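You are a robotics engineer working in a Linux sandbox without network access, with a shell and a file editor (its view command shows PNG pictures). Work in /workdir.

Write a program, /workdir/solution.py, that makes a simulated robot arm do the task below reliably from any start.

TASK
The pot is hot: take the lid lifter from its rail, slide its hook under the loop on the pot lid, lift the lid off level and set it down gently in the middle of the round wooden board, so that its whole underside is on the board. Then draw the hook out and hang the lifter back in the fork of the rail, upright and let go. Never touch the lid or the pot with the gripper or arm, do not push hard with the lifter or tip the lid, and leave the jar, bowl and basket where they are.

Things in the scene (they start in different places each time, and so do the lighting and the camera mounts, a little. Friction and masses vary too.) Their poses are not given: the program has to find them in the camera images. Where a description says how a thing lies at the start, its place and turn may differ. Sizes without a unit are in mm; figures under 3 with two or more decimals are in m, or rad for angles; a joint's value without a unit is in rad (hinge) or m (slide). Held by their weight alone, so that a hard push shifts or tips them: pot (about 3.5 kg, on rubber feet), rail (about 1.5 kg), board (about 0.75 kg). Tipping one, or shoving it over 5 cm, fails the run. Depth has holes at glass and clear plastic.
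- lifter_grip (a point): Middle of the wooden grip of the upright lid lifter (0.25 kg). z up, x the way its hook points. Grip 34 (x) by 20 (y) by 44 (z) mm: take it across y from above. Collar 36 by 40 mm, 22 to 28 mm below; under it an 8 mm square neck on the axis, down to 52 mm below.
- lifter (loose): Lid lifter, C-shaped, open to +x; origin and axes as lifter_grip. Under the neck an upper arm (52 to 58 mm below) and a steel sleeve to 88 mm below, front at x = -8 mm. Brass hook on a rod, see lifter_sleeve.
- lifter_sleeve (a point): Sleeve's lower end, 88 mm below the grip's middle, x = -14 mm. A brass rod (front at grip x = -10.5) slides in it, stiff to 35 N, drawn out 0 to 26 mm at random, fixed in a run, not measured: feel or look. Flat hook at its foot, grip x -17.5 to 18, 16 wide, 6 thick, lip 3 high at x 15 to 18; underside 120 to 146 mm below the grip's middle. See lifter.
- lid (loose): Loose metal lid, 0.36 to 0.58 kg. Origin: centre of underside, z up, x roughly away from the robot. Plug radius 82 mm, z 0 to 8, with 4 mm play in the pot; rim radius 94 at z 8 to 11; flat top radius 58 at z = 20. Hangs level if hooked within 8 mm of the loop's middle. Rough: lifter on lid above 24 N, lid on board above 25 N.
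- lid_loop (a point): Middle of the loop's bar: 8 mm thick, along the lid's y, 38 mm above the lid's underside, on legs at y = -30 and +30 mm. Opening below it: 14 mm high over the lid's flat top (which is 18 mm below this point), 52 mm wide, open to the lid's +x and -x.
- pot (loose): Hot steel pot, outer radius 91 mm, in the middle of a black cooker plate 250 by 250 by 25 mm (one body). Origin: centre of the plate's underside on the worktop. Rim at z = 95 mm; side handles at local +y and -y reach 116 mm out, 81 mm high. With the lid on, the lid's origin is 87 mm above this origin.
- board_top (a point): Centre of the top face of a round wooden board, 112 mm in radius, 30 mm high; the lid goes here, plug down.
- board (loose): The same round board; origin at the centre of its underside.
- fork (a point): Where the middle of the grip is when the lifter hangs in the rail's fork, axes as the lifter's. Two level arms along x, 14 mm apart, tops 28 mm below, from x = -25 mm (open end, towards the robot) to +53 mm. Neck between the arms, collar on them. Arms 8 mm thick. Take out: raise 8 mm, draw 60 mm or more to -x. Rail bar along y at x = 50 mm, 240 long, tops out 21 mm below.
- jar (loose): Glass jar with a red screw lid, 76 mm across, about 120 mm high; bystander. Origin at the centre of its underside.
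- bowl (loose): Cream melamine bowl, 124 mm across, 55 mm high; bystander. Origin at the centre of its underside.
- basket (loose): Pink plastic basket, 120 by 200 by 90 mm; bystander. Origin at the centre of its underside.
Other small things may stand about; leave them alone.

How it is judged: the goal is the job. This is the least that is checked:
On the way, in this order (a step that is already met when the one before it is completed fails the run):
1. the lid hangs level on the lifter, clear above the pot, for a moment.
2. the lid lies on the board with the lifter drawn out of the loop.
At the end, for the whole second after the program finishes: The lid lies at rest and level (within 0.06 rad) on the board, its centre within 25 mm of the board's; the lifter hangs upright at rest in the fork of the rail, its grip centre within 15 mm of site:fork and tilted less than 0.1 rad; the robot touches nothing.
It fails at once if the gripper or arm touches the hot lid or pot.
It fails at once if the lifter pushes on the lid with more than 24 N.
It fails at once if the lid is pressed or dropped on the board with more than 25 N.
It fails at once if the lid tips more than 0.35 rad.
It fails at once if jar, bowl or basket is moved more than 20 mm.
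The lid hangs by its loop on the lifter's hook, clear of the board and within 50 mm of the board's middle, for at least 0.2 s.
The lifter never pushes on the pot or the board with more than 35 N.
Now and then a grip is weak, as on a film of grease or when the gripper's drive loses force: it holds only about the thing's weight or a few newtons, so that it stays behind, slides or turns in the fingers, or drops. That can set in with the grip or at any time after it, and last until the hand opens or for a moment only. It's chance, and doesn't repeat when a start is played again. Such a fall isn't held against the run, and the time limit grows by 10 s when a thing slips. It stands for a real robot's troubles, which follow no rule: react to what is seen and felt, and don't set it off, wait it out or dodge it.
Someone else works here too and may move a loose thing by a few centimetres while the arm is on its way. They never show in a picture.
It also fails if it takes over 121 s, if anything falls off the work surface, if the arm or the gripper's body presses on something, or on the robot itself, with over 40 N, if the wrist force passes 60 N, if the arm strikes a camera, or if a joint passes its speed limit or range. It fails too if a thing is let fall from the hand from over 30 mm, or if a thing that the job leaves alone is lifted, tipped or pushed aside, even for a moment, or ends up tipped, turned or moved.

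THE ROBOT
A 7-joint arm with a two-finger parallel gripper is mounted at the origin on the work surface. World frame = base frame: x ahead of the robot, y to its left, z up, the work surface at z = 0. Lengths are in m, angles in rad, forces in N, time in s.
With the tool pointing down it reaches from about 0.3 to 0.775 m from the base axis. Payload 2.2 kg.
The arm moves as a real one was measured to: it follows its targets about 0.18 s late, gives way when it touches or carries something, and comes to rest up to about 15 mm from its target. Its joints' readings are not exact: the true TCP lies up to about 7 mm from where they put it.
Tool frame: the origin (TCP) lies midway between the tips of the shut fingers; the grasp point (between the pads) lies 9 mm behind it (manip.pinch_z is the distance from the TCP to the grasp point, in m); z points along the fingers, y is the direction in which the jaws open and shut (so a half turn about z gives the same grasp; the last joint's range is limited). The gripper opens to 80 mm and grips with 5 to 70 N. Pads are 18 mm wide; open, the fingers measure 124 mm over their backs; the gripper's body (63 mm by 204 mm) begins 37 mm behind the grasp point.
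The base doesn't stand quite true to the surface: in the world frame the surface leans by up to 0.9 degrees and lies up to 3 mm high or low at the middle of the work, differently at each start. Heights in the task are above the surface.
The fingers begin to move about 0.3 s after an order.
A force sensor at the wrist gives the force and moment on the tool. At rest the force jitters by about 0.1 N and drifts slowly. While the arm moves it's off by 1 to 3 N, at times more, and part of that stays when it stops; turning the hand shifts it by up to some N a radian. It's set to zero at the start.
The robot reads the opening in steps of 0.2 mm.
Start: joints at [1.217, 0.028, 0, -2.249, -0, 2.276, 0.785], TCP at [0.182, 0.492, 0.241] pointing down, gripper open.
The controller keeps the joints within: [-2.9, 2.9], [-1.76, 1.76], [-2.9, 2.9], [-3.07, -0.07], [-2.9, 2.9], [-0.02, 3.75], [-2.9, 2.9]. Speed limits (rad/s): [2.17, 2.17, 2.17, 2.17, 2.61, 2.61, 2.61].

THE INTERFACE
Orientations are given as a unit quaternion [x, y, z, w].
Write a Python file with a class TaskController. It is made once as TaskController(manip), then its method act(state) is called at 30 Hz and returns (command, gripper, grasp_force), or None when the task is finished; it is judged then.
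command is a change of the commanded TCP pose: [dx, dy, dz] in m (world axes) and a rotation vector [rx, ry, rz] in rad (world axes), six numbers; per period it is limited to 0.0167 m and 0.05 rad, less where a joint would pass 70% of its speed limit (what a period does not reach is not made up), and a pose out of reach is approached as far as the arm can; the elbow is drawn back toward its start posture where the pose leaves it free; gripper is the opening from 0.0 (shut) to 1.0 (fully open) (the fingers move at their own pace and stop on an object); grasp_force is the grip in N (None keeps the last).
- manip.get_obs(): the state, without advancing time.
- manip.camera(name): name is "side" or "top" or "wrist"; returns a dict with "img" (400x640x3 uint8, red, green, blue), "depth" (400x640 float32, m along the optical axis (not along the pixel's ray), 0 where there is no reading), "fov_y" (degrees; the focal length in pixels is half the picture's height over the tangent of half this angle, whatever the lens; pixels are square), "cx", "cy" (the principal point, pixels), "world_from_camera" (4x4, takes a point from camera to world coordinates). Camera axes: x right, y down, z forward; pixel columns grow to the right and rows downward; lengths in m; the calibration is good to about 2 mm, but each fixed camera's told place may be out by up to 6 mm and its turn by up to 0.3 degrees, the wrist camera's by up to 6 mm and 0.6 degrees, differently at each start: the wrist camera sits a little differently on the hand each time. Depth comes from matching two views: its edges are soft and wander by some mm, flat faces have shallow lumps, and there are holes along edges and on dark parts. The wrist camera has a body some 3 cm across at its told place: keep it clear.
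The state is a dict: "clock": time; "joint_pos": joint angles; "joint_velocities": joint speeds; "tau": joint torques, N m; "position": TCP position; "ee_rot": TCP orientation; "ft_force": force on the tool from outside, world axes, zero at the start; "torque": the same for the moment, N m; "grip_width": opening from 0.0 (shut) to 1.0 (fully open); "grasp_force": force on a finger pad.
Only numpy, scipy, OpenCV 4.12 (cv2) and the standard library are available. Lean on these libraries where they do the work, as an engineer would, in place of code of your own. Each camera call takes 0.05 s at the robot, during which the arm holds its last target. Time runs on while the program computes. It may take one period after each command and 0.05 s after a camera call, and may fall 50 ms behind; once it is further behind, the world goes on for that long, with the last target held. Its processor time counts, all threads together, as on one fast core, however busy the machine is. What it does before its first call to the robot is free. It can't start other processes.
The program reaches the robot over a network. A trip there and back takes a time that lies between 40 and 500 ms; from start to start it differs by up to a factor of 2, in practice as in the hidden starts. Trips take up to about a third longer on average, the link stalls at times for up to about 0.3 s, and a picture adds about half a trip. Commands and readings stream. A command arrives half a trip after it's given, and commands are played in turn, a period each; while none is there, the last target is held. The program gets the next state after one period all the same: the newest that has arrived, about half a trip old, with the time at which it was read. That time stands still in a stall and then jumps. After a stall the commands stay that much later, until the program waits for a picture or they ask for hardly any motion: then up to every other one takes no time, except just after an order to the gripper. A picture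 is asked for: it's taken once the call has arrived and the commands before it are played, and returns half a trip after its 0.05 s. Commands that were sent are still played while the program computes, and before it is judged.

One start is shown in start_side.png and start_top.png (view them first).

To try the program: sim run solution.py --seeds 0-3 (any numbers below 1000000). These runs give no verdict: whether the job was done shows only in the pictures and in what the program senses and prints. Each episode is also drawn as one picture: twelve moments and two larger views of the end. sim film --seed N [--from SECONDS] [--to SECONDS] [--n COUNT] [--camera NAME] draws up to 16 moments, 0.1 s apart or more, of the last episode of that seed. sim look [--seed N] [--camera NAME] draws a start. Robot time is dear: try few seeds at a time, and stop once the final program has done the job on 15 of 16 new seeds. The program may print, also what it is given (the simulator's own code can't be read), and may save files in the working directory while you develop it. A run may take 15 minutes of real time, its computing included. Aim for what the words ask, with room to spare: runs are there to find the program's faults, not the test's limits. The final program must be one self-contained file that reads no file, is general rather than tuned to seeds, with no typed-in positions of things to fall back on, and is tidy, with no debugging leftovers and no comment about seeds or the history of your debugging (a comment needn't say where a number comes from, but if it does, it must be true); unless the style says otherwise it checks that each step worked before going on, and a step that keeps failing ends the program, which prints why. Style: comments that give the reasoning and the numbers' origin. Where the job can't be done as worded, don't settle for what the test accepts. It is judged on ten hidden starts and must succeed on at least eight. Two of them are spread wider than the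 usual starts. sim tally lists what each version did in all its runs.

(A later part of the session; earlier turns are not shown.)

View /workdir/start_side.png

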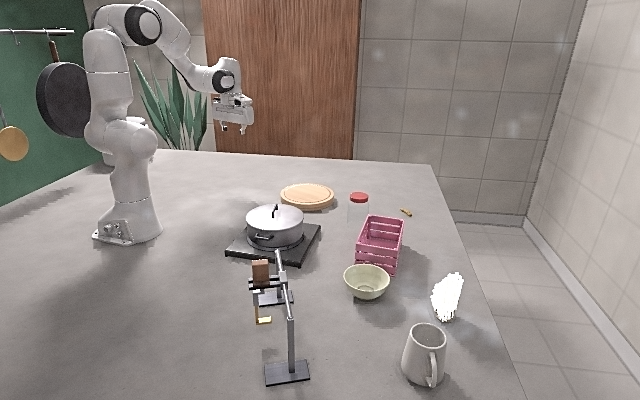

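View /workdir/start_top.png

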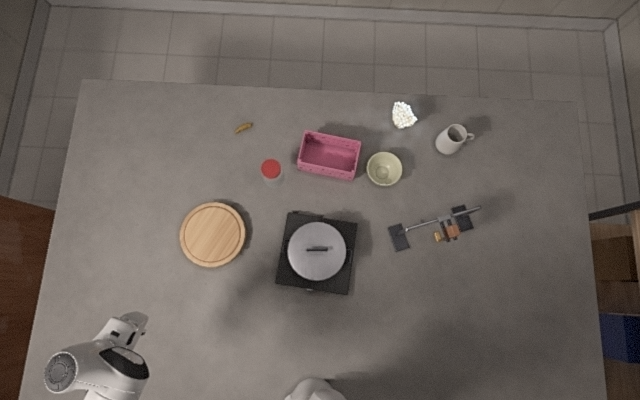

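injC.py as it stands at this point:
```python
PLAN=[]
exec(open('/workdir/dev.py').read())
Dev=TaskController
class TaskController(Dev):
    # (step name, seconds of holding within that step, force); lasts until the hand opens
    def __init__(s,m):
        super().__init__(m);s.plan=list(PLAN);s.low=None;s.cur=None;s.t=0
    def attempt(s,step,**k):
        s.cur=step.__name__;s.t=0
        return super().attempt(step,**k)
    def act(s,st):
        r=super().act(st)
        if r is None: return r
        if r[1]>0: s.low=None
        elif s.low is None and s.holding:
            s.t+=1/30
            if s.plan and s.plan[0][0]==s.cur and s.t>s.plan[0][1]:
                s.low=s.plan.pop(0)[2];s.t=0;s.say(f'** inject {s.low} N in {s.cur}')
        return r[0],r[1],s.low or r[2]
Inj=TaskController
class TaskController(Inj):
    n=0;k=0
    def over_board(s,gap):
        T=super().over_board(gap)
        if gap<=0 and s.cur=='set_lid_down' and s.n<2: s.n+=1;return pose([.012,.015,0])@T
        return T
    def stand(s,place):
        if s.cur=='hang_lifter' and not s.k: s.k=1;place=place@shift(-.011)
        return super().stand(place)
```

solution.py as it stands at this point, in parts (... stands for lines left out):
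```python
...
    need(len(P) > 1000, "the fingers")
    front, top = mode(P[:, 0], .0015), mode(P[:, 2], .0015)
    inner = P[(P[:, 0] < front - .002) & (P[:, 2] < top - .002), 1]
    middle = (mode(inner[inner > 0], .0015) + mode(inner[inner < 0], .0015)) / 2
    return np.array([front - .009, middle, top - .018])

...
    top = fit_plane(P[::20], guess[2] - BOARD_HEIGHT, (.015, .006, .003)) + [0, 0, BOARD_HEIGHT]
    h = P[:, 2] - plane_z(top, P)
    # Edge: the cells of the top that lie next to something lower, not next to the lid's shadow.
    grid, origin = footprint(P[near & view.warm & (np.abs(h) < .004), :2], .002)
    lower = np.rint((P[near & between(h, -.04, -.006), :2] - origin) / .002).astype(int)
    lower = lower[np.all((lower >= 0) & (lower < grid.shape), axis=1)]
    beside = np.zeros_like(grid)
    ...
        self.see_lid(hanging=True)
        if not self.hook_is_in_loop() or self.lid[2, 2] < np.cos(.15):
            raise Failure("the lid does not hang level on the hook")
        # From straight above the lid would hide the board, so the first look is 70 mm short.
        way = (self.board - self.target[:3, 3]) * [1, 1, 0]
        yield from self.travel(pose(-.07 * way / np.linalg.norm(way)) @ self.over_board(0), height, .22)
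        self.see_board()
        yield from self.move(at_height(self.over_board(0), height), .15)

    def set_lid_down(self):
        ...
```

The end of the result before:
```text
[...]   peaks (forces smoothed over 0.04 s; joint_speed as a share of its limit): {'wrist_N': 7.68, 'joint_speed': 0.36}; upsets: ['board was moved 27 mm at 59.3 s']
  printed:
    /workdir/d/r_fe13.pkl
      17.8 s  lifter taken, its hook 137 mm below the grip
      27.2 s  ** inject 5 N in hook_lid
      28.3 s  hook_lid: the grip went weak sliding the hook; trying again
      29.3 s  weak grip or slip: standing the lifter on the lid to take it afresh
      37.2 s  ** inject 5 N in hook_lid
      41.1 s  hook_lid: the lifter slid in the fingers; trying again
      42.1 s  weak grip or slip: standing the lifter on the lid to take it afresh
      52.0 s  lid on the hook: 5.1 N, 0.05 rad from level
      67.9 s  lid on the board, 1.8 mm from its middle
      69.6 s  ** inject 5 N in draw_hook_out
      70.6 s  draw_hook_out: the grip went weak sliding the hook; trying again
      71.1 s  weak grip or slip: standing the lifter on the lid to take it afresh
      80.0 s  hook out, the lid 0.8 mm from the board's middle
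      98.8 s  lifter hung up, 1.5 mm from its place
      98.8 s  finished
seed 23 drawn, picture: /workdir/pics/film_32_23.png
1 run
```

```bash
cd /workdir; python3 - <<'E'
s=open('/workdir/solution.py').read()
def sub(a,b):
    global s
    assert s.count(a)==1,a
    s=s.replace(a,b)
sub('''    grid, origin = footprint(P[near & view.warm & (np.abs(h) < .004), :2], .002)
''','''    wood = P[near & view.warm & (np.abs(h) < .004), :2]
    need(len(wood) > 300, "the board")
    grid, origin = footprint(wood, .002)
''')
sub('''        # From straight above the lid would hide the board, so the first look is 70 mm short.
''','''        # From up here the lid hides a patch some 290 mm across. Stopping 150 mm short shows a good
        # part of the board even if it has been moved towards the pot.
''')
sub("pose(-.07 * way","pose(-.15 * way")
sub("yield from self.move(at_height(self.over_board(0), height), .15)","yield from self.move(at_height(self.over_board(0), height), .2)")
sub('''    middle = (mode(inner[inner > 0]''','''    need(min(np.sum(inner > 0), np.sum(inner < 0)) > 30, "both pads")
    middle = (mode(inner[inner > 0]''')
open('/workdir/solution.py','w').write(s)
E
cat -n solution.py | sed -n '1,560p'
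```

```bash
cd /workdir; sim run injC.py --seeds 24; cat -n solution.py | sed -n '560,$p'
```

```text
     1	"""Move the hot lid from the pot to the board with the lid lifter, then hang the lifter up.
     2	
     3	The top camera only tells the arm where to look. Everything that needs millimetres is measured
     4	with the wrist camera just before it is needed, with the lifter and its target in one picture,
     5	so that errors of the camera mount and of the joint readings cancel and a thing that someone
     6	has moved is found again. Poses are 4x4 matrices; lengths are in m. Sizes of things are the
     7	task's unless a comment says otherwise.
     8	"""
     9	from collections import deque
    10	
    11	import cv2
    12	import numpy as np
    13	from scipy import ndimage
    14	from scipy.optimize import least_squares
    15	from scipy.spatial import KDTree
    16	from scipy.spatial.transform import Rotation
    17	
    18	DT = 1 / 30
    19	UP = np.array([0., 0., 1.])
    20	# The "hand" frame is the tool frame turned over, so that it has the held lifter's axes.
    21	FLIP = np.diag([1., -1., -1.])
    22	
    23	GRIP_HALF = np.array([.017, .010, .022])
    24	HOOK_THICK = .006
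    25	LID_TOP, LID_RADIUS = .020, .094
    26	BOARD_RADIUS, BOARD_HEIGHT = .112, .030
    27	LIFTER_WEIGHT = .25 * 9.81
    28	LID_WEIGHT = .47 * 9.81     # middle of the range; the servo's integrator takes up the rest
    29	
    30	# Fingertips 14 mm below the grip's middle: 8 mm clear of the collar, and the gripper's body
    31	# 10 mm clear of the grip's top.
    32	TCP_ON_GRIP = -.014
    33	GRIP_FORCE = 65.
    34	HALF_OPEN = .55             # 44 mm: 12 mm clear of the grip on each side
    35	# Hook and lip are 9 mm high in a 14 mm opening. Rubbing on the lid does less harm than
    36	# catching the bar, so the hook goes a little below the middle.
    37	HOOK_GAP = .002
    38	HOOK_STANDOFF = .031        # the hook's tip is 9 mm short of the bar, its heel on the flat top
    39	HOOK_HELD = .008            # hook's underside over the lid's top when the bar bears on it: 14 - 6
    40	FORK_RAISE, FORK_STANDOFF = .008, .060
    41	
    42	
    43	class Failure(Exception):
    44	    """A step did not work; the message says why."""
    45	
    46	
    47	class Dropped(Exception):
    48	    """The fingers have shut on nothing while they should hold the lifter."""
    49	
    50	
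    51	# ---------------------------------------------------------------- geometry
    52	
    53	def pose(position, rotation=np.eye(3)):
    54	    T = np.eye(4)
    55	    T[:3, :3], T[:3, 3] = rotation, position
    56	    return T
    57	
    58	
    59	def shift(x=0., y=0., z=0.):
    60	    return pose([x, y, z])
    61	
    62	
    63	def turn(rotvec):
    64	    return Rotation.from_rotvec(rotvec).as_matrix()
    65	
    66	
    67	def axes(yaw, normal=UP):
    68	    z = normal / np.linalg.norm(normal)
    69	    y = np.cross(z, [np.cos(yaw), np.sin(yaw), 0.])
    70	    y /= np.linalg.norm(y)
    71	    return np.column_stack([np.cross(y, z), y, z])
    72	
    73	
    74	def local(T, points):
    75	    return (points - T[:3, 3]) @ T[:3, :3]
    76	
    77	
    78	def twist(A, B):
    79	    """Translation and rotation vector, in world axes, that take pose B to pose A."""
    80	    return np.r_[A[:3, 3] - B[:3, 3], Rotation.from_matrix(A[:3, :3] @ B[:3, :3].T).as_rotvec()]
    81	
    82	
    83	def displaced(T, by):
    84	    return pose(T[:3, 3] + by[:3], turn(by[3:]) @ T[:3, :3])
    85	
    86	
    87	def at_height(T, z):
    88	    return pose([T[0, 3], T[1, 3], z], T[:3, :3])
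    89	
    90	
    91	def distance(A, B):
    92	    return np.linalg.norm(A[:3, 3] - B[:3, 3])
    93	
    94	
    95	def hand_pose(state):
    96	    return pose(state["position"], Rotation.from_quat(state["ee_rot"]).as_matrix() @ FLIP)
    97	
    98	
    99	# ---------------------------------------------------------------- perception
   100	
   101	def need(condition, what):
   102	    if not condition:
   103	        raise Failure(f"cannot see {what}")
   104	
   105	
   106	def between(values, low, high):
   107	    return (values > low) & (values < high)
   108	
   109	
   110	def midrange(values):
   111	    return np.percentile(values, [3, 97]).mean()
   112	
   113	
   114	def span(values):
   115	    return np.ptp(np.percentile(values, [3, 97]))
   116	
   117	
   118	def mode(values, width):
   119	    """Middle of the densest band of the given width."""
   120	    v = np.sort(values)
   121	    ends = np.searchsorted(v, v + width)
   122	    first = np.argmax(ends - np.arange(len(v)))
   123	    return np.median(v[first:ends[first]])
   124	
   125	
   126	class View:
   127	    """A picture as world points, each marked if its colour is warm (wood or brass)."""
   128	
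   129	    def __init__(self, shot, hand, mount_error=np.zeros(3)):
   130	        depth = shot["depth"]
   131	        focal = depth.shape[0] / 2 / np.tan(np.radians(shot["fov_y"]) / 2)
   132	        v, u = np.nonzero(depth)
   133	        d = depth[v, u]
   134	        T = shot["world_from_camera"]
   135	        rays = np.column_stack([(u - shot["cx"]) * d / focal, (v - shot["cy"]) * d / focal, d])
   136	        self.points = rays @ T[:3, :3].T + T[:3, 3] - hand[:3, :3] @ mount_error
   137	        red, _, blue = shot["img"][v, u].T
   138	        # In the pictures red / blue is about 1.0 on steel and over 1.45 on wood and brass.
   139	        self.warm = red > 1.22 * blue + 4.
   140	        self.hand = hand
   141	
   142	
   143	def fit_plane(points, height, bands):
   144	    """Plane z = a x + b y + c through the points near `height`, in ever narrower bands."""
   145	    A = np.column_stack([points[:, :2], np.ones(len(points))])
   146	    plane = np.array([0., 0., height])
   147	    for band in bands:
   148	        near = np.abs(points[:, 2] - A @ plane) < band
   149	        need(near.sum() > 50, "a flat face where one is expected")
   150	        plane = np.linalg.lstsq(A[near], points[near, 2], rcond=None)[0]
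   151	    return plane
   152	
   153	
   154	def plane_z(plane, points):
   155	    return points[..., :2] @ plane[:2] + plane[2]
   156	
   157	
   158	def plane_normal(plane):
   159	    return np.array([-plane[0], -plane[1], 1.])
   160	
   161	
   162	def footprint(xy, cell):
   163	    """Occupancy grid of points, with the place of its first cell's centre."""
   164	    origin = xy.min(0) - 4 * cell
   165	    index = np.rint((xy - origin) / cell).astype(int)
   166	    grid = np.zeros(index.max(0) + 5, np.uint8)
   167	    grid[tuple(index.T)] = 1
   168	    return grid, origin
   169	
   170	
   171	def find_disc(xy, radius, what):
   172	    """Centre of the disc that the points cover best."""
   173	    need(len(xy) > 200, what)
   174	    cell = .005
   175	    grid, origin = footprint(xy, cell)
   176	    size = 2 * round(radius / cell) + 1
   177	    disc = cv2.getStructuringElement(cv2.MORPH_ELLIPSE, (size, size)).astype(np.float32)
   178	    cover = cv2.filter2D(grid.astype(np.float32), -1, disc / disc.sum(), borderType=cv2.BORDER_CONSTANT)
   179	    need(cover.max() > .35, what)
   180	    return origin + cell * np.argwhere(cover > cover.max() - .01).mean(0)
   181	
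   182	
   183	def find_bar(xy, what):
   184	    """Yaw of the normal (pointing away from the robot) and a point of the longest 12 mm strip."""
   185	    need(len(xy) > 40, what)
   186	    grid, origin = footprint(xy, .003)
   187	    cells = origin + .003 * np.argwhere(grid)
   188	    strips = []
   189	    for yaw in np.arange(-1.3, 1.3, .02):
   190	        x = cells @ [np.cos(yaw), np.sin(yaw)]
   191	        middle = mode(x, .012)
   192	        strips.append((np.sum(np.abs(x - middle) < .007), yaw, middle))
   193	    _, yaw, middle = max(strips)
   194	    for _ in range(2):
   195	        strip = xy[np.abs(xy @ [np.cos(yaw), np.sin(yaw)] - middle) < .010]
   196	        dx, dy, *point = cv2.fitLine(strip.astype(np.float32), cv2.DIST_L2, 0, 1e-4, 1e-4).ravel().astype(float)
   197	        yaw = np.arctan2(-dx * np.sign(dy), abs(dy))
   198	        middle = np.dot(point, [np.cos(yaw), np.sin(yaw)])
   199	    return yaw, np.array(point)
   200	
   201	
   202	class Survey:
   203	    """Where things are to about 20 mm, from the top camera."""
   204	
   205	    def __init__(self, view):
   206	        P = view.points
   207	        reach = between(np.hypot(P[:, 0], P[:, 1]), .25, .92) & (P[:, 0] > .15)
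   208	        P, warm = P[reach], view.warm[reach]
   209	        self.table = fit_plane(P[::3], 0., (.02, .01, .005))
   210	        h = P[:, 2] - plane_z(self.table, P)
   211	
   212	        # The lid's top is 98 to 107 mm up; no other flat thing of its size is near that height.
   213	        xy = find_disc(P[between(h, .088, .132), :2], LID_RADIUS, "the lid")
   214	        self.lid = pose([*xy, plane_z(self.table, xy) + .087 + LID_TOP])
   215	        xy = find_disc(P[between(h, .02, .04) & warm, :2], BOARD_RADIUS, "the board")
   216	        self.board = np.array([*xy, plane_z(self.table, xy) + BOARD_HEIGHT])
   217	
   218	        # The grip is the only wood higher than the jar.
   219	        wood = P[between(h, .14, .30) & warm]
   220	        need(len(wood) > 10, "the lifter")
   221	        wood = wood[max(KDTree(wood).query_ball_point(wood, .03), key=len)]
   222	        grip = np.median(wood[wood[:, 2] > np.percentile(wood[:, 2], 80) - .010], axis=0) - .020 * UP
   223	        near = between(np.linalg.norm(P[:, :2] - grip[:2], axis=1), .04, .15)
   224	        yaw, _ = find_bar(P[near & between(P[:, 2] - grip[2], -.045, -.012), :2], "the rail")
   225	        self.fork = pose(grip, axes(yaw))
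   226	        self.things = P[between(h, .02, .2) & (np.linalg.norm(P[:, :2] - grip[:2], axis=1) > .03)]
   227	
   228	    def clear_height(self, a, b, radius):
   229	        """Height 25 mm over all that lies near the way from a to b, or may be moved 50 mm into it."""
   230	        way = b[:2] - a[:2]
   231	        offset = self.things[:, :2] - a[:2]
   232	        along = np.clip(offset @ way / (way @ way + 1e-9), 0, 1)
   233	        near = np.linalg.norm(offset - np.outer(along, way), axis=1) < radius + .05
   234	        tops = np.sort(np.r_[np.zeros(5), self.things[near, 2]])
   235	        return tops[-5] + .025
   236	
   237	
   238	def mount_error(view):
   239	    """How far the wrist camera sees the open fingers' 18 mm pads from where they are."""
   240	    P = local(view.hand, view.points)
   241	    P = P[between(P[:, 2], -.005, .028) & (np.abs(P[:, 0]) < .02) & (np.abs(P[:, 1]) < .06)]
   242	    need(len(P) > 1000, "the fingers")
   243	    front, top = mode(P[:, 0], .0015), mode(P[:, 2], .0015)
   244	    inner = P[(P[:, 0] < front - .002) & (P[:, 2] < top - .002), 1]
   245	    need(min(np.sum(inner > 0), np.sum(inner < 0)) > 30, "both pads")
   246	    middle = (mode(inner[inner > 0], .0015) + mode(inner[inner < 0], .0015)) / 2
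   247	    return np.array([front - .009, middle, top - .018])
   248	
   249	
   250	def away_from_hand(view):
   251	    """The points that are not on the fingers or on a held lifter."""
   252	    P = local(view.hand, view.points)
   253	    fingers = (P[:, 2] > -.012) & (P[:, 0] < .025)
   254	    lifter = (P[:, 2] > -.17) & (np.abs(P[:, 1]) < .026) & between(P[:, 0], -.035, .025)
   255	    return ~fingers, ~lifter
   256	
   257	
   258	def find_fork(view, guess, holding):
   259	    """Pose that the lifter has when it hangs in the fork."""
   260	    no_fingers, no_lifter = away_from_hand(view)
   261	    P = view.points[no_fingers & no_lifter if holding else no_fingers]
   262	    table = fit_plane(P[::20], mode(P[::20, 2], .01), (.012, .005, .003))
   263	    P = P[between(P[:, 2] - guess[2, 3], -.048, -.005) & (np.linalg.norm(P[:, :2] - guess[:2, 3], axis=1) < .17)]
   264	    yaw, point = find_bar(P[:, :2], "the rail")
   265	    bar = pose([*point, guess[2, 3]], axes(yaw, plane_normal(table)))
   266	    P = local(bar, P)
   267	    # The fork hangs on a block, in the pictures 16 by 40 mm and 5 mm higher than the round bar.
   268	    on_bar = P[np.abs(P[:, 0]) < .012]
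   269	    block = on_bar[on_bar[:, 2] > np.percentile(on_bar[:, 2], 97) - .003]
   270	    block = block[np.abs(block[:, 1] - np.median(block[:, 1])) < .024]
   271	    need(len(block) > 60 and .030 < span(block[:, 1]) < .045, "the fork")
   272	    return bar @ shift(midrange(block[:, 0]) - .050, midrange(block[:, 1]), np.median(block[:, 2]) + .021)
   273	
   274	
   275	def find_fork_mouth(view, guess):
   276	    """The same pose from the two arms alone: from in front of them the bar is out of the picture."""
   277	    P = local(guess, view.points[np.logical_and(*away_from_hand(view))])
   278	    P = P[between(P[:, 2], -.034, -.024) & between(P[:, 0], -.07, .03) & (np.abs(P[:, 1]) < .06)]
   279	    need(len(P) > 200, "the fork's arms")
   280	    top = np.median(P[:, 2])
   281	    P = P[np.abs(P[:, 2] - top) < .002]
   282	    end = np.percentile(P[:, 0], 1)
   283	    y = P[P[:, 0] < end + .02, 1]
   284	    need(.027 < span(y) < .038, "the fork's arms")
   285	    return guess @ shift(end + .025, midrange(y), top + .028)
   286	
   287	
   288	def box_distance(points, half):
   289	    excess = np.abs(points) - half
   290	    return np.linalg.norm(np.maximum(excess, 0), axis=1) + np.minimum(excess.max(1), 0)
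   291	
   292	
   293	def find_upright_lifter(view, guess):
   294	    """Pose of a lifter that hangs or stands near `guess`, from the top face of its grip."""
   295	    P = local(guess, view.points[view.warm & away_from_hand(view)[0]])
   296	    P = P[between(P[:, 2], .005, .04) & (np.abs(P[:, 1]) < .04) & (np.abs(P[:, 0]) < .06)]
   297	    need(len(P) > 100, "the lifter's grip")
   298	    top = P[np.abs(P[:, 2] - mode(P[:, 2], .003)) < .003]
   299	    dx, dy, _, _ = cv2.fitLine(top[:, :2].astype(np.float32), cv2.DIST_L2, 0, 1e-4, 1e-4).ravel().astype(float)
   300	    turned = pose([0, 0, 0], axes(np.arctan2(dy * np.sign(dx), abs(dx))))
   301	    top = local(turned, top)
   302	    need(.024 < span(top[:, 0]) < .038 and .012 < span(top[:, 1]) < .024, "the top of the lifter's grip")
   303	    # The camera looks from the front, so the depth blurs the back edge but not the front one.
   304	    front = np.percentile(top[:, 0], 98)
   305	    return guess @ turned @ shift(front - GRIP_HALF[0], midrange(top[:, 1]), np.median(top[:, 2]) - GRIP_HALF[2])
   306	
   307	
   308	def find_held_grip(view):
   309	    """Pose of the grip between the fingers. The pads leave it free only in x, z and pitch."""
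   310	    P = local(view.hand, view.points)
   311	    P = P[(np.abs(P[:, 1]) < .006) & (np.abs(P[:, 0]) < .036) & between(P[:, 2], -.03, .041) & view.warm]
   312	    need(len(P) > 300, "the lifter between the fingers")
   313	    P = P[::len(P) // 800 + 1] * [1, 0, 1]
   314	
   315	    def grip(v):
   316	        return pose([v[0], 0, v[1]], turn([0, v[2], 0]))
   317	
   318	    # The corner between the top and the front gives the start; the fit finds the rest.
   319	    corner = P[np.argsort(P[:, 0] + P[:, 2])[-5]]
   320	    start = [corner[0] - GRIP_HALF[0], corner[2] - GRIP_HALF[2], 0.]
   321	    fit = least_squares(lambda v: box_distance(local(grip(v), P), GRIP_HALF), start,
   322	                        loss="cauchy", f_scale=.0007, x_scale=[1, 1, 40], max_nfev=25)
   323	    need(np.median(np.abs(fit.fun)) < .001, "the lifter between the fingers")
   324	    return grip(fit.x)
   325	
   326	
   327	def find_hook(view):
   328	    """Pose, from the grip, of the hook's underside on the grip's axis: the rod's length varies."""
   329	    P = local(view.hand @ find_held_grip(view), view.points[view.warm])
   330	    P = P[between(P[:, 2], -.147, -.107) & (np.abs(P[:, 1]) < .016) & between(P[:, 0], -.016, .028)]
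   331	    need(len(P) > 100, "the hook")
   332	    top = mode(P[:, 2], .002)
   333	    return shift(0, midrange(P[np.abs(P[:, 2] - top) < .003, 1]), top - HOOK_THICK)
   334	
   335	
   336	def find_lid(view, guess):
   337	    """Pose of the middle of the lid's flat top, with y along the loop's bar."""
   338	    P = view.points[~view.warm]
   339	    P = local(guess, P[np.linalg.norm(P[:, :2] - guess[:2, 3], axis=1) < .16])
   340	    P = P[between(P[:, 2], -.028, .040)]
   341	    centre = find_disc(P[::3, :2], LID_RADIUS, "the lid")
   342	    P = P[np.linalg.norm(P[:, :2] - centre, axis=1) < .052]
   343	    need(len(P) > 1000, "the lid")
   344	    top = fit_plane(P, np.median(P[:, 2]), (.010, .004, .002))
   345	    bar = P[between(P[:, 2] - plane_z(top, P), .016, .026)]
   346	    yaw, point = find_bar(bar[:, :2], "the loop")
   347	    T = pose([*point, plane_z(top, point)], axes(yaw, plane_normal(top)))
   348	    bar = local(T, bar)
   349	    bar = bar[np.abs(bar[:, 0]) < .007]
   350	    need(.052 < span(bar[:, 1]) < .075, "the loop")
   351	    return guess @ T @ shift(midrange(bar[:, 0]), midrange(bar[:, 1]))
   352	
   353	
   354	def find_board(view, guess):
   355	    """Centre of the board's top. The hanging lid may hide much of it, so only its edge is used."""
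   356	    P = view.points
   357	    near = np.linalg.norm(P[:, :2] - guess[:2], axis=1) < BOARD_RADIUS + .08
   358	    top = fit_plane(P[::20], guess[2] - BOARD_HEIGHT, (.015, .006, .003)) + [0, 0, BOARD_HEIGHT]
   359	    h = P[:, 2] - plane_z(top, P)
   360	    # Edge: the cells of the top that lie next to something lower, not next to the lid's shadow.
   361	    wood = P[near & view.warm & (np.abs(h) < .004), :2]
   362	    need(len(wood) > 300, "the board")
   363	    grid, origin = footprint(wood, .002)
   364	    lower = np.rint((P[near & between(h, -.04, -.006), :2] - origin) / .002).astype(int)
   365	    lower = lower[np.all((lower >= 0) & (lower < grid.shape), axis=1)]
   366	    beside = np.zeros_like(grid)
   367	    beside[tuple(lower.T)] = 1
   368	    grid = ndimage.binary_closing(grid, iterations=2)
   369	    edge = grid & ~ndimage.binary_erosion(grid) & ndimage.binary_dilation(beside, iterations=2)
   370	    edge = origin + .002 * np.argwhere(edge)
   371	    need(len(edge) > 40, "the board's edge")
   372	    centre = guess[:2]
   373	    for scale in (.02, .002):
   374	        fit = least_squares(lambda c: np.linalg.norm(edge - c, axis=1) - (BOARD_RADIUS - .001), centre,
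   375	                            loss="cauchy", f_scale=scale)
   376	        centre = fit.x
   377	    need(np.sum(np.abs(fit.fun) < .003) > 40, "the board's edge")
   378	    return np.array([*centre, plane_z(top, centre)])
   379	
   380	
   381	# ---------------------------------------------------------------- arm
   382	
   383	class Servo:
   384	    """Makes the hand follow `target` to about a millimetre.
   385	
   386	    The arm is soft and its joints stick, which leaves it several mm from a plain command. So the
   387	    command leads the target by the give of the arm under the joints' sliding friction and the
   388	    load, and a slow integrator removes what is left. The link lengths are the Franka Panda's;
   389	    stiffness and friction were fitted to this arm's logged joint torques.
   390	    """
   391	    LINKS = [(0, .333, 0), (0, 0, -np.pi / 2), (0, .316, np.pi / 2), (.0825, 0, np.pi / 2),
   392	             (-.0825, .384, -np.pi / 2), (0, 0, np.pi / 2), (.088, 0, np.pi / 2)]
   393	    FLANGE = .107
   394	    K_JOINT = np.diag([40., 30, 50, 25, 35, 25, 10])
   395	    K_FLANGE = np.array([400., 400, 400, 15, 15, 15])
   396	    SLIDE_UP = np.array([.9, .65, .4, 1., 1.17, .52, .34])
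   397	    SLIDE_DOWN = -np.array([.7, 1.58, .7, 1.43, .73, .39, .71])
   398	    # Making up for more than the friction would set the arm hunting.
   399	    SHARE = np.array([.8, .93, .8, .93, .93, .93, .93])
   400	    ELBOW_RATE = .45        # 1/s, at which the arm's own controller draws joint 3 back to zero
   401	
   402	    def __init__(self, state):
   403	        self.target = hand_pose(state)
   404	        self.commanded = self.target.copy()
   405	        self.point = np.eye(4)      # the place in the hand whose position matters
   406	        self.load = 0.
   407	        self.free = True            # False in contact, where the integrator would only push
   408	        self.history = deque([self.target] * 24, 24)
   409	        self.sliding = np.zeros(7)
   410	        self.trim = np.zeros(6)
   411	
   412	    def jacobians(self, joints, *points):
   413	        """At the flange, and at each of the points."""
   414	        T, frames = np.eye(4), []
   415	        for (a, d, alpha), angle in zip(self.LINKS, joints):
   416	            ca, sa, c, s = np.cos(alpha), np.sin(alpha), np.cos(angle), np.sin(angle)
   417	            T = T @ np.array([[c, -s, 0, a], [s * ca, c * ca, -sa, -d * sa],
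   418	                              [s * sa, c * sa, ca, d * ca], [0, 0, 0, 1]])
   419	            frames.append(T)
   420	        z, origin = np.array(frames)[:, :3, 2], np.array(frames)[:, :3, 3]
   421	        return [np.vstack([np.cross(z, p - origin).T, z.T]) for p in (origin[-1] + self.FLANGE * z[-1], *points)]
   422	
   423	    def command(self, state):
   424	        hand, joints = hand_pose(state), state["joint_pos"]
   425	        point = hand @ self.point
   426	        J_flange, J_hand, J = self.jacobians(joints, hand[:3, 3], point[:3, 3])
   427	        inverse = np.linalg.pinv(J)
   428	        step = twist(self.target @ self.point, self.history[-1] @ self.point)
   429	        self.history.append(self.target)
   430	
   431	        # Readings and arm are late by an unknown time, so the error is taken to the nearest of
   432	        # the recent targets, and only while they move slowly.
   433	        recent = np.array(self.history) @ self.point
   434	        correction = np.zeros(6)
   435	        if distance(recent[0], recent[-1]) > .045:
   436	            self.trim *= .97
   437	        elif self.free:
   438	            nearest = np.argmin(np.linalg.norm(recent[:-4, :3, 3] - point[:3, 3], axis=1))
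   439	            error = twist(recent[nearest], point)
   440	            slack = np.repeat([.0003, .002], 3)
   441	            limit = np.repeat([.005, .02], 3)
   442	            correction = DT * np.repeat([1., .4], 3) * np.clip(error - np.clip(error, -slack, slack), -limit, limit)
   443	            self.trim = np.clip(self.trim + correction, -3 * limit, 3 * limit)
   444	
   445	        # Each joint's friction turns round over 1 mrad of its wanted motion.
   446	        elbow = (np.eye(7) - inverse @ J)[:, 2] * -joints[2] * self.ELBOW_RATE * DT
   447	        self.sliding = np.clip(self.sliding + (inverse @ (step + correction) + elbow) / .001, -1, 1)
   448	        torque = ((self.SLIDE_UP + self.SLIDE_DOWN) / 2 + J[2] * self.load
   449	                  + self.SHARE * self.sliding * (self.SLIDE_UP - self.SLIDE_DOWN) / 2)
   450	        stiffness = J_flange.T * self.K_FLANGE @ J_flange + self.K_JOINT
   451	        lead = J_hand @ (np.linalg.solve(stiffness, torque) + inverse @ self.trim)
   452	
   453	        # Kept inside the robot's limits for a period, so that `commanded` stays true.
   454	        command = twist(displaced(self.target, lead), self.commanded)
   455	        command /= max(1., np.linalg.norm(command[:3]) / .015, np.linalg.norm(command[3:]) / .035)
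   456	        self.commanded = displaced(self.commanded, command)
   457	        return command
   458	
   459	
   460	# ---------------------------------------------------------------- task
   461	
   462	class TaskController:
   463	    """The steps are generators: each `yield` lets one control period pass."""
   464	
   465	    def __init__(self, manip):
   466	        self.manip = manip
   467	        self.state = self.servo = self.survey = None
   468	        self.mount_error = np.zeros(3)
   469	        self.forces = deque(maxlen=4)
   470	        self.opening = 1.
   471	        self.holding = False
   472	        self.grip = self.grip_as_taken = None       # poses in the hand
   473	        self.hook = None                            # pose from the grip
   474	        self.lid = self.board = self.fork = None    # as last seen
   475	        self.hook_on_lid = np.full(3, np.inf)       # from the middle of the lid's top, as last seen
   476	        self.steps = self.job()
   477	
   478	    def act(self, state):
   479	        self.state = state
   480	        self.forces.append(state["ft_force"])
   481	        if self.servo is None:
   482	            self.servo = Servo(state)
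   483	        try:
   484	            next(self.steps)
   485	        except StopIteration:
   486	            return None
   487	        except (Failure, Dropped) as failure:
   488	            self.say(f"giving up: {failure}")
   489	            return None
   490	        return self.servo.command(self.state), self.opening, GRIP_FORCE
   491	
   492	    def say(self, text):
   493	        print(f"{self.state['clock']:6.1f} s  {text}")
   494	
   495	    # ---- sensing
   496	
   497	    @property
   498	    def force(self):
   499	        return np.mean(self.forces, axis=0)
   500	
   501	    @property
   502	    def target(self):
   503	        """Where the working point (TCP, grip or hook) has been sent."""
   504	        return self.servo.target @ self.servo.point
   505	
   506	    @property
   507	    def actual(self):
   508	        return hand_pose(self.state) @ self.servo.point
   509	
   510	    def check_still_held(self):
   511	        if self.holding and self.state["grip_width"] < .15:     # the grip's 20 mm are 0.25
   512	            self.holding = False
   513	            raise Dropped("the lifter has left the fingers")
   514	
   515	    def grip_is_weak(self):
   516	        """A sound grip reads the ordered force to about 1 N."""
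   517	        return self.state["grasp_force"] < GRIP_FORCE - 4.
   518	
   519	    def grip_has_slipped(self):
   520	        """Felt or seen. A sound grip is seen in the same place to about 0.5 mm and 0.01 rad."""
   521	        moved = twist(self.grip, self.grip_as_taken)
   522	        return self.grip_is_weak() or np.linalg.norm(moved[:3]) > .0025 or np.linalg.norm(moved[3:]) > .05
   523	
   524	    def see(self, find, camera="wrist"):
   525	        """What `find` makes of a new picture; a bad picture is taken again."""
   526	        for tries_left in (2, 1, 0):
   527	            shot = self.manip.camera(camera)
   528	            self.state = self.manip.get_obs()
   529	            self.check_still_held()
   530	            try:
   531	                return find(View(shot, hand_pose(self.state), self.mount_error))
   532	            except Failure:
   533	                if not tries_left:
   534	                    raise
   535	
   536	    def see_grip(self):
   537	        self.grip = self.servo.point = self.see(find_held_grip)
   538	
   539	    def see_fork(self, find):
   540	        self.grip, self.fork = self.see(lambda view: (find_held_grip(view), find(view)))
   541	        self.servo.point = self.grip
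   542	
   543	    def see_lid(self, hanging=False):
   544	        """Find lifter and lid anew; returns the hook's place from the middle of the lid's top."""
   545	        def find(view):
   546	            grip = find_held_grip(view)
   547	            return grip, find_lid(view, view.hand @ grip @ self.hook @ shift(z=-HOOK_HELD) if hanging else self.lid)
   548	
   549	        self.grip, self.lid = self.see(find)
   550	        self.servo.point = self.grip @ self.hook
   551	        self.hook_on_lid = local(self.lid, self.actual[:3, 3])
   552	        return self.hook_on_lid
   553	
   554	    def see_board(self):
   555	        self.board = self.see(lambda view: find_board(view, self.board))
   556	
   557	    # ---- moving
   558	
   559	    def wait(self, seconds):
   560	        for _ in range(round(seconds / DT)):
```

```text
seed 24: ran (96.62 s, 0.1 s of it while the program computed)
  peaks (forces smoothed over 0.04 s; joint_speed as a share of its limit): {'wrist_N': 7.3, 'joint_speed': 0.34}; upsets: ['board was moved 35 mm at 2.8 s']
  printed:
    /workdir/d/r_ab63.pkl
      15.1 s  lifter taken, its hook 131 mm below the grip
      27.6 s  lid on the hook: 4.5 N, 0.01 rad from level
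      32.2 s  carry_lid: cannot see the board's edge; trying again
      34.9 s  carry_lid: cannot see the board's edge; trying again
      37.0 s  carry_lid: cannot see the board's edge; trying again
      39.2 s  carry_lid: cannot see the board's edge; trying again
      41.4 s  carry_lid: cannot see the board's edge; trying again
      51.2 s  set_lid_down: the lid does not rest in the middle of the board: [12. 16.  1.] mm off; trying again
      54.6 s  lid on the hook: 4.5 N, 0.01 rad from level
      59.9 s  lid on the board, 1.6 mm from its middle
      63.1 s  hook out, the lid 1.6 mm from the board's middle
      80.2 s  hang_lifter: the lifter hangs [-9.  0. -0.] mm from its place; trying again
      95.2 s  lifter hung up, 0.2 mm from its place
      95.2 s  finished
seed 24 drawn, picture: /workdir/pics/film_33_24.png
1 run
   560	        for _ in range(round(seconds / DT)):
   561	            self.check_still_held()
   562	            yield
   563	
   564	    def move(self, goal, speed, load=None):
   565	        """Take the working point to `goal` in a line; the weight carried becomes `load` on the way."""
   566	        start, load_before = self.target, self.servo.load
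   567	        to_hand = np.linalg.inv(self.servo.point)
   568	        way = twist(goal, start)
   569	        length, angle = np.linalg.norm(way[:3]), np.linalg.norm(way[3:])
   570	        # A smoothstep peaks at 1.5 times its mean speed and starts with 6 length / time^2, here
   571	        # held to full speed in a third of a second. The hand turns at up to 0.8 rad/s.
   572	        seconds = max(1.5 * length / speed, np.sqrt(2 * length / speed), 1.5 * angle / .8, .2)
   573	        count = round(seconds / DT)
   574	        for u in np.arange(1, count + 1) / count:
   575	            part = u * u * (3 - 2 * u)
   576	            self.servo.target = displaced(start, part * way) @ to_hand
   577	            if load is not None:
   578	                self.servo.load = load_before + part * (load - load_before)
   579	            yield from self.wait(DT)
   580	
   581	    def go(self, goal, speed, tolerance=.002, load=None):
   582	        """Move, then wait up to 2.5 s for the hand to be at rest within `tolerance`."""
   583	        yield from self.move(goal, speed, load)
   584	        seen = deque(maxlen=6)
   585	        for _ in range(round(2.5 / DT)):
   586	            yield from self.wait(DT)
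   587	            if not seen or self.state["clock"] > seen[-1][0]:       # the clock stands in a stall
   588	                seen.append((self.state["clock"], self.actual))
   589	            if (len(seen) == seen.maxlen and distance(seen[0][1], seen[-1][1]) < .4 * tolerance
   590	                    and distance(self.actual, self.target) < tolerance):
   591	                return
   592	
   593	    def guarded(self, motion, newtons, what, firm_grip=False):
   594	        """Play a motion; on meeting something, go back to where it was felt. A weak grip just stops it."""
   595	        before = self.force
   596	        for _ in motion:
   597	            yield
   598	            blocked = np.linalg.norm(self.force - before) > newtons
   599	            if blocked or (firm_grip and self.grip_is_weak()):
   600	                yield from self.go(self.actual if blocked else self.target, .1, .003)
   601	                raise Failure(f"{'met resistance' if blocked else 'the grip went weak'} {what}")
   602	
   603	    def rise(self, height, speed=.18):
   604	        if self.target[2, 3] < height - .003:
   605	            yield from self.move(at_height(self.target, height), speed)
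   606	
   607	    def travel(self, goal, height, speed=.35):
   608	        """Rise to `height`, then go over to `goal` at no less than that."""
   609	        yield from self.rise(height, speed / 2)
   610	        yield from self.go(at_height(goal, max(height, goal[2, 3])), speed, .004)
   611	
   612	    def grasp(self):
   613	        self.servo.free = False
   614	        self.opening = 0.
   615	        for _ in range(round(2.5 / DT)):
   616	            yield
   617	            if self.state["grip_width"] < .27:
   618	                break
   619	        yield from self.wait(.25)
   620	        self.servo.free = True
   621	        if not .21 < self.state["grip_width"] < .27:
   622	            raise Failure(f"the fingers shut to {80 * self.state['grip_width']:.0f} mm, not on the 20 mm grip")
   623	        self.holding = True
   624	        self.see_grip()
   625	        self.grip_as_taken = self.grip
   626	
   627	    def release(self):
   628	        self.holding = False
   629	        self.opening = HALF_OPEN
   630	        for _ in range(round(2.5 / DT)):
   631	            yield
   632	            if abs(self.state["grip_width"] - HALF_OPEN) < .05:
   633	                break
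   634	        else:
   635	            raise Failure("the fingers do not open")
   636	        self.servo.point, self.servo.load, self.servo.free = np.eye(4), 0., True
   637	
   638	    def stand(self, place):
   639	        """Lower the working point until the lifter's weight is on `place`, and let go."""
   640	        yield from self.move(place, .02)
   641	        self.servo.free = False
   642	        yield from self.go(place @ shift(z=-.001), .005, .004, load=0.)
   643	        yield from self.release()
   644	
   645	    # ---- the job
   646	
   647	    def job(self):
   648	        self.survey = self.see(Survey, "top")
   649	        self.lid, self.board, self.fork = self.survey.lid, self.survey.board, self.survey.fork
   650	        self.mount_error = self.see(mount_error)
   651	        # A lifter that leaves the fingers at the rail may have stayed in the fork and is sought
   652	        # there. One that falls anywhere else is not picked up.
   653	        yield from self.attempt(self.take_lifter, retry_on=(Failure, Dropped))
   654	        for step in (self.hook_lid, self.carry_lid, self.set_lid_down, self.draw_hook_out):
   655	            yield from self.attempt(step)
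   656	        yield from self.attempt(self.hang_lifter, retry_on=(Failure, Dropped))
   657	        self.say("finished")
   658	
   659	    def attempt(self, step, retry_on=Failure):
   660	        """Each step can be begun again from wherever it has failed."""
   661	        for tries_left in reversed(range(6)):
   662	            try:
   663	                return (yield from step())
   664	            except retry_on as failure:
   665	                if not tries_left:
   666	                    raise Failure(f"{step.__name__} keeps failing: {failure}")
   667	                self.say(f"{step.__name__}: {failure}; trying again")
   668	
   669	    def see_hanging_lifter(self):
   670	        def find(view):
   671	            fork = find_fork(view, self.fork, holding=False)
   672	            return fork, find_upright_lifter(view, fork)
   673	
   674	        self.fork, lifter = self.see(find)
   675	        return lifter
   676	
   677	    def reach_for_lifter(self):
   678	        """Bring the open fingers from above to either side of the grip."""
   679	        if self.opening < HALF_OPEN:
   680	            yield from self.release()
   681	        self.opening = 1.
   682	        yield from self.travel(self.fork @ shift(z=.08), self.fork[2, 3] + .08)
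   683	        for _ in range(4):
   684	            over = self.see_hanging_lifter() @ shift(z=.035)
   685	            if distance(over, self.actual) < .008:
   686	                break
   687	            yield from self.go(over, .12)
   688	        self.opening = HALF_OPEN
   689	        down = self.go(over @ shift(z=TCP_ON_GRIP - .035), .07, .0015)
   690	        yield from self.guarded(down, 5., "going down over the grip")
   691	
   692	    def raise_in_fork(self):
   693	        """Grasp the hanging lifter (anew, if it is held already) and take its weight."""
   694	        if self.holding:
   695	            lifter = yield from self.put_in_fork()
   696	            yield from self.go(lifter @ shift(z=TCP_ON_GRIP), .04)
   697	        else:
   698	            yield from self.reach_for_lifter()
   699	        self.see(find_held_grip)        # it is still there, and between the fingers
   700	        yield from self.grasp()
   701	        if self.grip_is_weak():
   702	            raise Failure("the grip is weak")
   703	        x = local(self.fork, self.actual[:3, 3])[0]
   704	        yield from self.go(self.fork @ shift(x, 0, FORK_RAISE), .03, load=LIFTER_WEIGHT)
   705	        self.see_grip()
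   706	        if self.grip_has_slipped():
   707	            raise Failure("the grip is weak, or the lifter stayed behind in the fork")
   708	
   709	    def take_lifter(self):
   710	        yield from self.raise_in_fork()
   711	        out = self.go(self.fork @ shift(-FORK_STANDOFF, 0, FORK_RAISE), .05, .003)
   712	        yield from self.guarded(out, 5., "drawing the lifter out of the fork", firm_grip=True)
   713	        self.grip, self.hook = self.see(lambda view: (find_held_grip(view), find_hook(view)))
   714	        if self.grip_has_slipped():
   715	            raise Failure("the lifter slipped on leaving the fork")
   716	        self.say(f"lifter taken, its hook {-1000 * self.hook[2, 3]:.0f} mm below the grip")
   717	
   718	    def hook_is_in_loop(self):
   719	        x, y, z = self.hook_on_lid
   720	        return -HOOK_STANDOFF + .007 < x < .02 and abs(y) < .03 and z < .012
   721	
   722	    def regrip(self, x, y):
   723	        """Stand the lifter on the lid's flat top and take it afresh, the fingers staying round it."""
   724	        self.say("weak grip or slip: standing the lifter on the lid to take it afresh")
   725	        place = self.lid @ shift(x, y)
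   726	        yield from self.stand(place)
   727	        yield from self.go(place @ np.linalg.inv(self.hook) @ shift(z=TCP_ON_GRIP), .05)
   728	        yield from self.grasp()
   729	        self.servo.point = self.grip @ self.hook
   730	        if not self.grip_is_weak():
   731	            yield from self.go(place @ shift(z=HOOK_GAP), .01, load=LIFTER_WEIGHT)
   732	
   733	    def bring_hook_to_loop(self):
   734	        """Down to the lid's top before the loop, looking between moves in case the pot is moved."""
   735	        clear = .032        # over the lid's top: 10 mm over the bar
   736	        for _ in range(6):
   737	            x, y, z = self.see_lid()
   738	            off = np.hypot(x + HOOK_STANDOFF, y)
   739	            if self.hook_is_in_loop() or (off < .004 and z < HOOK_GAP + .004):
   740	                return
   741	            if off < .006 and z < clear + .006:
   742	                down = self.go(self.lid @ shift(-HOOK_STANDOFF, 0, HOOK_GAP + .001), .035, .0015)
   743	                yield from self.guarded(down, 4., "lowering the hook to the lid")
   744	            else:
   745	                yield from self.rise(self.lid[2, 3] + clear)
   746	                yield from self.go(self.lid @ shift(-HOOK_STANDOFF, 0, clear), .08)
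   747	        raise Failure("the hook does not come to rest before the loop")
   748	
   749	    def slide_hook(self, goal):
   750	        """Slide along the lid's top to x = `goal` from the loop; returns where the hook is seen then."""
   751	        x, y, z = self.see_lid()
   752	        for tries_left in reversed(range(4)):
   753	            if not self.grip_has_slipped():
   754	                break
   755	            if not tries_left:
   756	                raise Failure("the grip stays weak")
   757	            yield from self.regrip(x, y)
   758	            x, y, z = self.see_lid()
   759	        if abs(z - HOOK_GAP) > .0015:
   760	            yield from self.go(self.lid @ shift(x, y, HOOK_GAP), .01, .0012, load=LIFTER_WEIGHT)
   761	        slide = self.go(self.lid @ shift(goal, 0, HOOK_GAP), .03, .0015)
   762	        yield from self.guarded(slide, 5., "sliding the hook", firm_grip=True)
   763	        place = self.see_lid()
   764	        if self.grip_has_slipped():
   765	            raise Failure("the lifter slipped while the hook slid")
   766	        return place
   767	
   768	    def take_lid_on_hook(self):
   769	        """From before or in the loop, hook the resting lid and raise it a little."""
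   770	        x, y, _ = yield from self.slide_hook(-.001)
   771	        # The bar has room from 6.5 mm behind the grip's axis to 11 mm before it; the lid hangs
   772	        # level up to 8 mm to the side.
   773	        if abs(x) > .005 or abs(y) > .004:
   774	            raise Failure(f"the hook is {1000 * x:.0f}, {1000 * y:.0f} mm from the loop's middle")
   775	
   776	        # At first only by 6 mm: a weak grip then slides without leaving the fingers.
   777	        resting, force = self.lid, self.force
   778	        yield from self.move(resting @ shift(x, y, HOOK_HELD + .001), .02, load=LIFTER_WEIGHT + LID_WEIGHT)
   779	        yield from self.go(resting @ shift(x, y, HOOK_HELD + .006), .02, .003)
   780	        self.see_lid(hanging=True)
   781	        weight = force[2] - self.force[2]
   782	        tilt = np.arccos(min(1., self.lid[:3, 2] @ resting[:3, 2]))
   783	        slipped = self.grip_has_slipped()
   784	        if slipped or weight < 2. or tilt > .1:        # the lightest lid weighs 3.5 N
   785	            self.lid = resting
   786	            yield from self.go(resting @ shift(x, y, HOOK_GAP + .001), .015, load=LIFTER_WEIGHT)
   787	            raise Failure("the lifter slid in the fingers" if slipped else
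   788	                          f"the lid does not hang level ({weight:.1f} N, {tilt:.2f} rad)")
   789	        self.say(f"lid on the hook: {weight:.1f} N, {tilt:.2f} rad from level")
   790	
   791	    def hook_lid(self):
   792	        self.servo.point = self.grip @ self.hook
   793	        if distance(self.actual, self.lid) > .1:
   794	            height = self.survey.clear_height(self.target[:3, 3], self.lid[:3, 3], .03)
   795	            yield from self.travel(self.lid @ shift(-HOOK_STANDOFF, 0, .055), height)
   796	        yield from self.bring_hook_to_loop()
   797	        yield from self.take_lid_on_hook()
   798	
   799	    def over_board(self, gap):
   800	        """The hook's pose with the lid hanging from it `gap` over the middle of the board."""
   801	        x, y, _ = self.hook_on_lid
   802	        return pose(self.board, self.target[:3, :3]) @ shift(x, y, LID_TOP + HOOK_HELD + gap)
   803	
   804	    def carry_lid(self):
   805	        height = self.survey.clear_height(self.target[:3, 3], self.board, LID_RADIUS) + LID_TOP + HOOK_HELD
   806	        # Straight up, and on only when the lid is seen to hang clear.
   807	        yield from self.go(at_height(self.target, max(height, self.target[2, 3])), .12, .004)
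   808	        self.see_lid(hanging=True)
   809	        if not self.hook_is_in_loop() or self.lid[2, 2] < np.cos(.15):
   810	            raise Failure("the lid does not hang level on the hook")
   811	        # From up here the lid hides a patch some 290 mm across. Stopping 150 mm short shows a good
   812	        # part of the board even if it has been moved towards the pot.
   813	        way = (self.board - self.target[:3, 3]) * [1, 1, 0]
   814	        yield from self.travel(pose(-.15 * way / np.linalg.norm(way)) @ self.over_board(0), height, .22)
   815	        self.see_board()
   816	        yield from self.move(at_height(self.over_board(0), height), .2)
   817	
   818	    def set_lid_down(self):
   819	        if self.servo.load < LID_WEIGHT:        # it has been set down, but not in the middle
   820	            yield from self.take_lid_on_hook()
   821	        for _ in range(4):      # until the board is seen to have stayed where it was
   822	            yield from self.go(self.over_board(.014), .1, .003)
   823	            self.see_board()
   824	            self.see_lid(hanging=True)
   825	            if distance(self.over_board(.014), self.actual) < .008:
   826	                break
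   827	
   828	        # The lid meets the board at the slow end of the first move.
   829	        yield from self.move(self.over_board(0), .02)
   830	        yield from self.go(self.over_board(HOOK_GAP + .0005 - HOOK_HELD), .012, load=LIFTER_WEIGHT)
   831	        self.see_lid(hanging=True)
   832	        self.see_board()
   833	        off = self.lid[:3, 3] - self.board - LID_TOP * UP
   834	        # The rim overhangs the board from 18 mm off centre.
   835	        if np.hypot(*off[:2]) > .010 or off[2] > .004:
   836	            raise Failure(f"the lid does not rest in the middle of the board: {np.round(1000 * off)} mm off")
   837	        self.say(f"lid on the board, {1000 * np.hypot(*off[:2]):.1f} mm from its middle")
   838	
   839	    def draw_hook_out(self):
   840	        yield from self.slide_hook(-HOOK_STANDOFF - .002)
   841	        if self.hook_is_in_loop():
   842	            raise Failure("the hook is still in the loop")
   843	        self.see_board()
   844	        off = np.linalg.norm(self.lid[:2, 3] - self.board[:2])
   845	        if off > .015:
   846	            self.say(f"the lid has shifted to {1000 * off:.0f} mm from the board's middle")
   847	            yield from self.set_lid_down()
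   848	            raise Failure("the lid had to be set down anew")
   849	        self.say(f"hook out, the lid {1000 * off:.1f} mm from the board's middle")
   850	
   851	    def put_in_fork(self):
   852	        """From before or inside the fork, hang the lifter up and let go; returns where it hangs."""
   853	        self.see_grip()
   854	        x = local(self.fork, self.actual[:3, 3])[0]
   855	        # From 15 mm behind its place the lifter's weight is well over the arms, which end at 25.
   856	        if x < -.015:
   857	            if x < -.033:
   858	                # The neck has 3 mm of play and a push may tip the rail: line up 5 mm before the arms.
   859	                yield from self.go(self.fork @ shift(-.034, 0, FORK_RAISE), .05, .0012)
   860	            yield from self.guarded(self.go(self.fork @ shift(z=FORK_RAISE), .03), 4., "entering the fork")
   861	            x = 0.
   862	        yield from self.stand(self.fork @ shift(x))
   863	        return self.fork @ shift(x)
   864	
   865	    def bring_lifter_to_fork(self):
   866	        before = shift(-FORK_STANDOFF, 0, FORK_RAISE)
   867	        if distance(self.actual, self.fork) > .09:
   868	            # From 130 mm up and 30 mm back the whole rail is in the picture, even if it was moved.
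   869	            height = self.survey.clear_height(self.target[:3, 3], self.fork[:3, 3], .03) - self.hook[2, 3]
   870	            yield from self.travel(self.fork @ shift(-.03), max(height, self.fork[2, 3] + .13))
   871	            self.see_fork(lambda view: find_fork(view, self.fork, holding=True))
   872	            yield from self.move(at_height(self.fork @ before, self.target[2, 3]), .1)
   873	        for _ in range(3):
   874	            yield from self.guarded(self.go(self.fork @ before, .14), 6., "going down before the fork")
   875	            self.see_fork(lambda view: find_fork_mouth(view, self.fork))
   876	            if distance(self.actual, self.fork @ before) < .008:
   877	                return
   878	        raise Failure("the lifter does not come to rest before the fork")
   879	
   880	    def hang_lifter(self):
   881	        if not self.holding:        # it has been hung, but badly
   882	            yield from self.raise_in_fork()
   883	            yield from self.go(self.fork @ shift(z=FORK_RAISE), .03)
   884	        self.servo.point = self.grip
   885	        if distance(self.actual, self.fork) > .017:
   886	            yield from self.bring_lifter_to_fork()
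   887	        yield from self.put_in_fork()
   888	        self.opening = 1.
   889	        yield from self.go(self.target @ shift(z=.055), .12, .003)
   890	        lifter = self.see_hanging_lifter()
   891	        off = local(self.fork, lifter[:3, 3])
   892	        # Tilted by 0.1 rad on its collar, the grip's top would be 5 mm aside and 2 mm high.
   893	        if np.linalg.norm(off) > .005 or abs(off[2]) > .0015:
   894	            raise Failure(f"the lifter hangs {np.round(1000 * off)} mm from its place")
   895	        self.say(f"lifter hung up, {1000 * np.linalg.norm(off):.1f} mm from its place")
```

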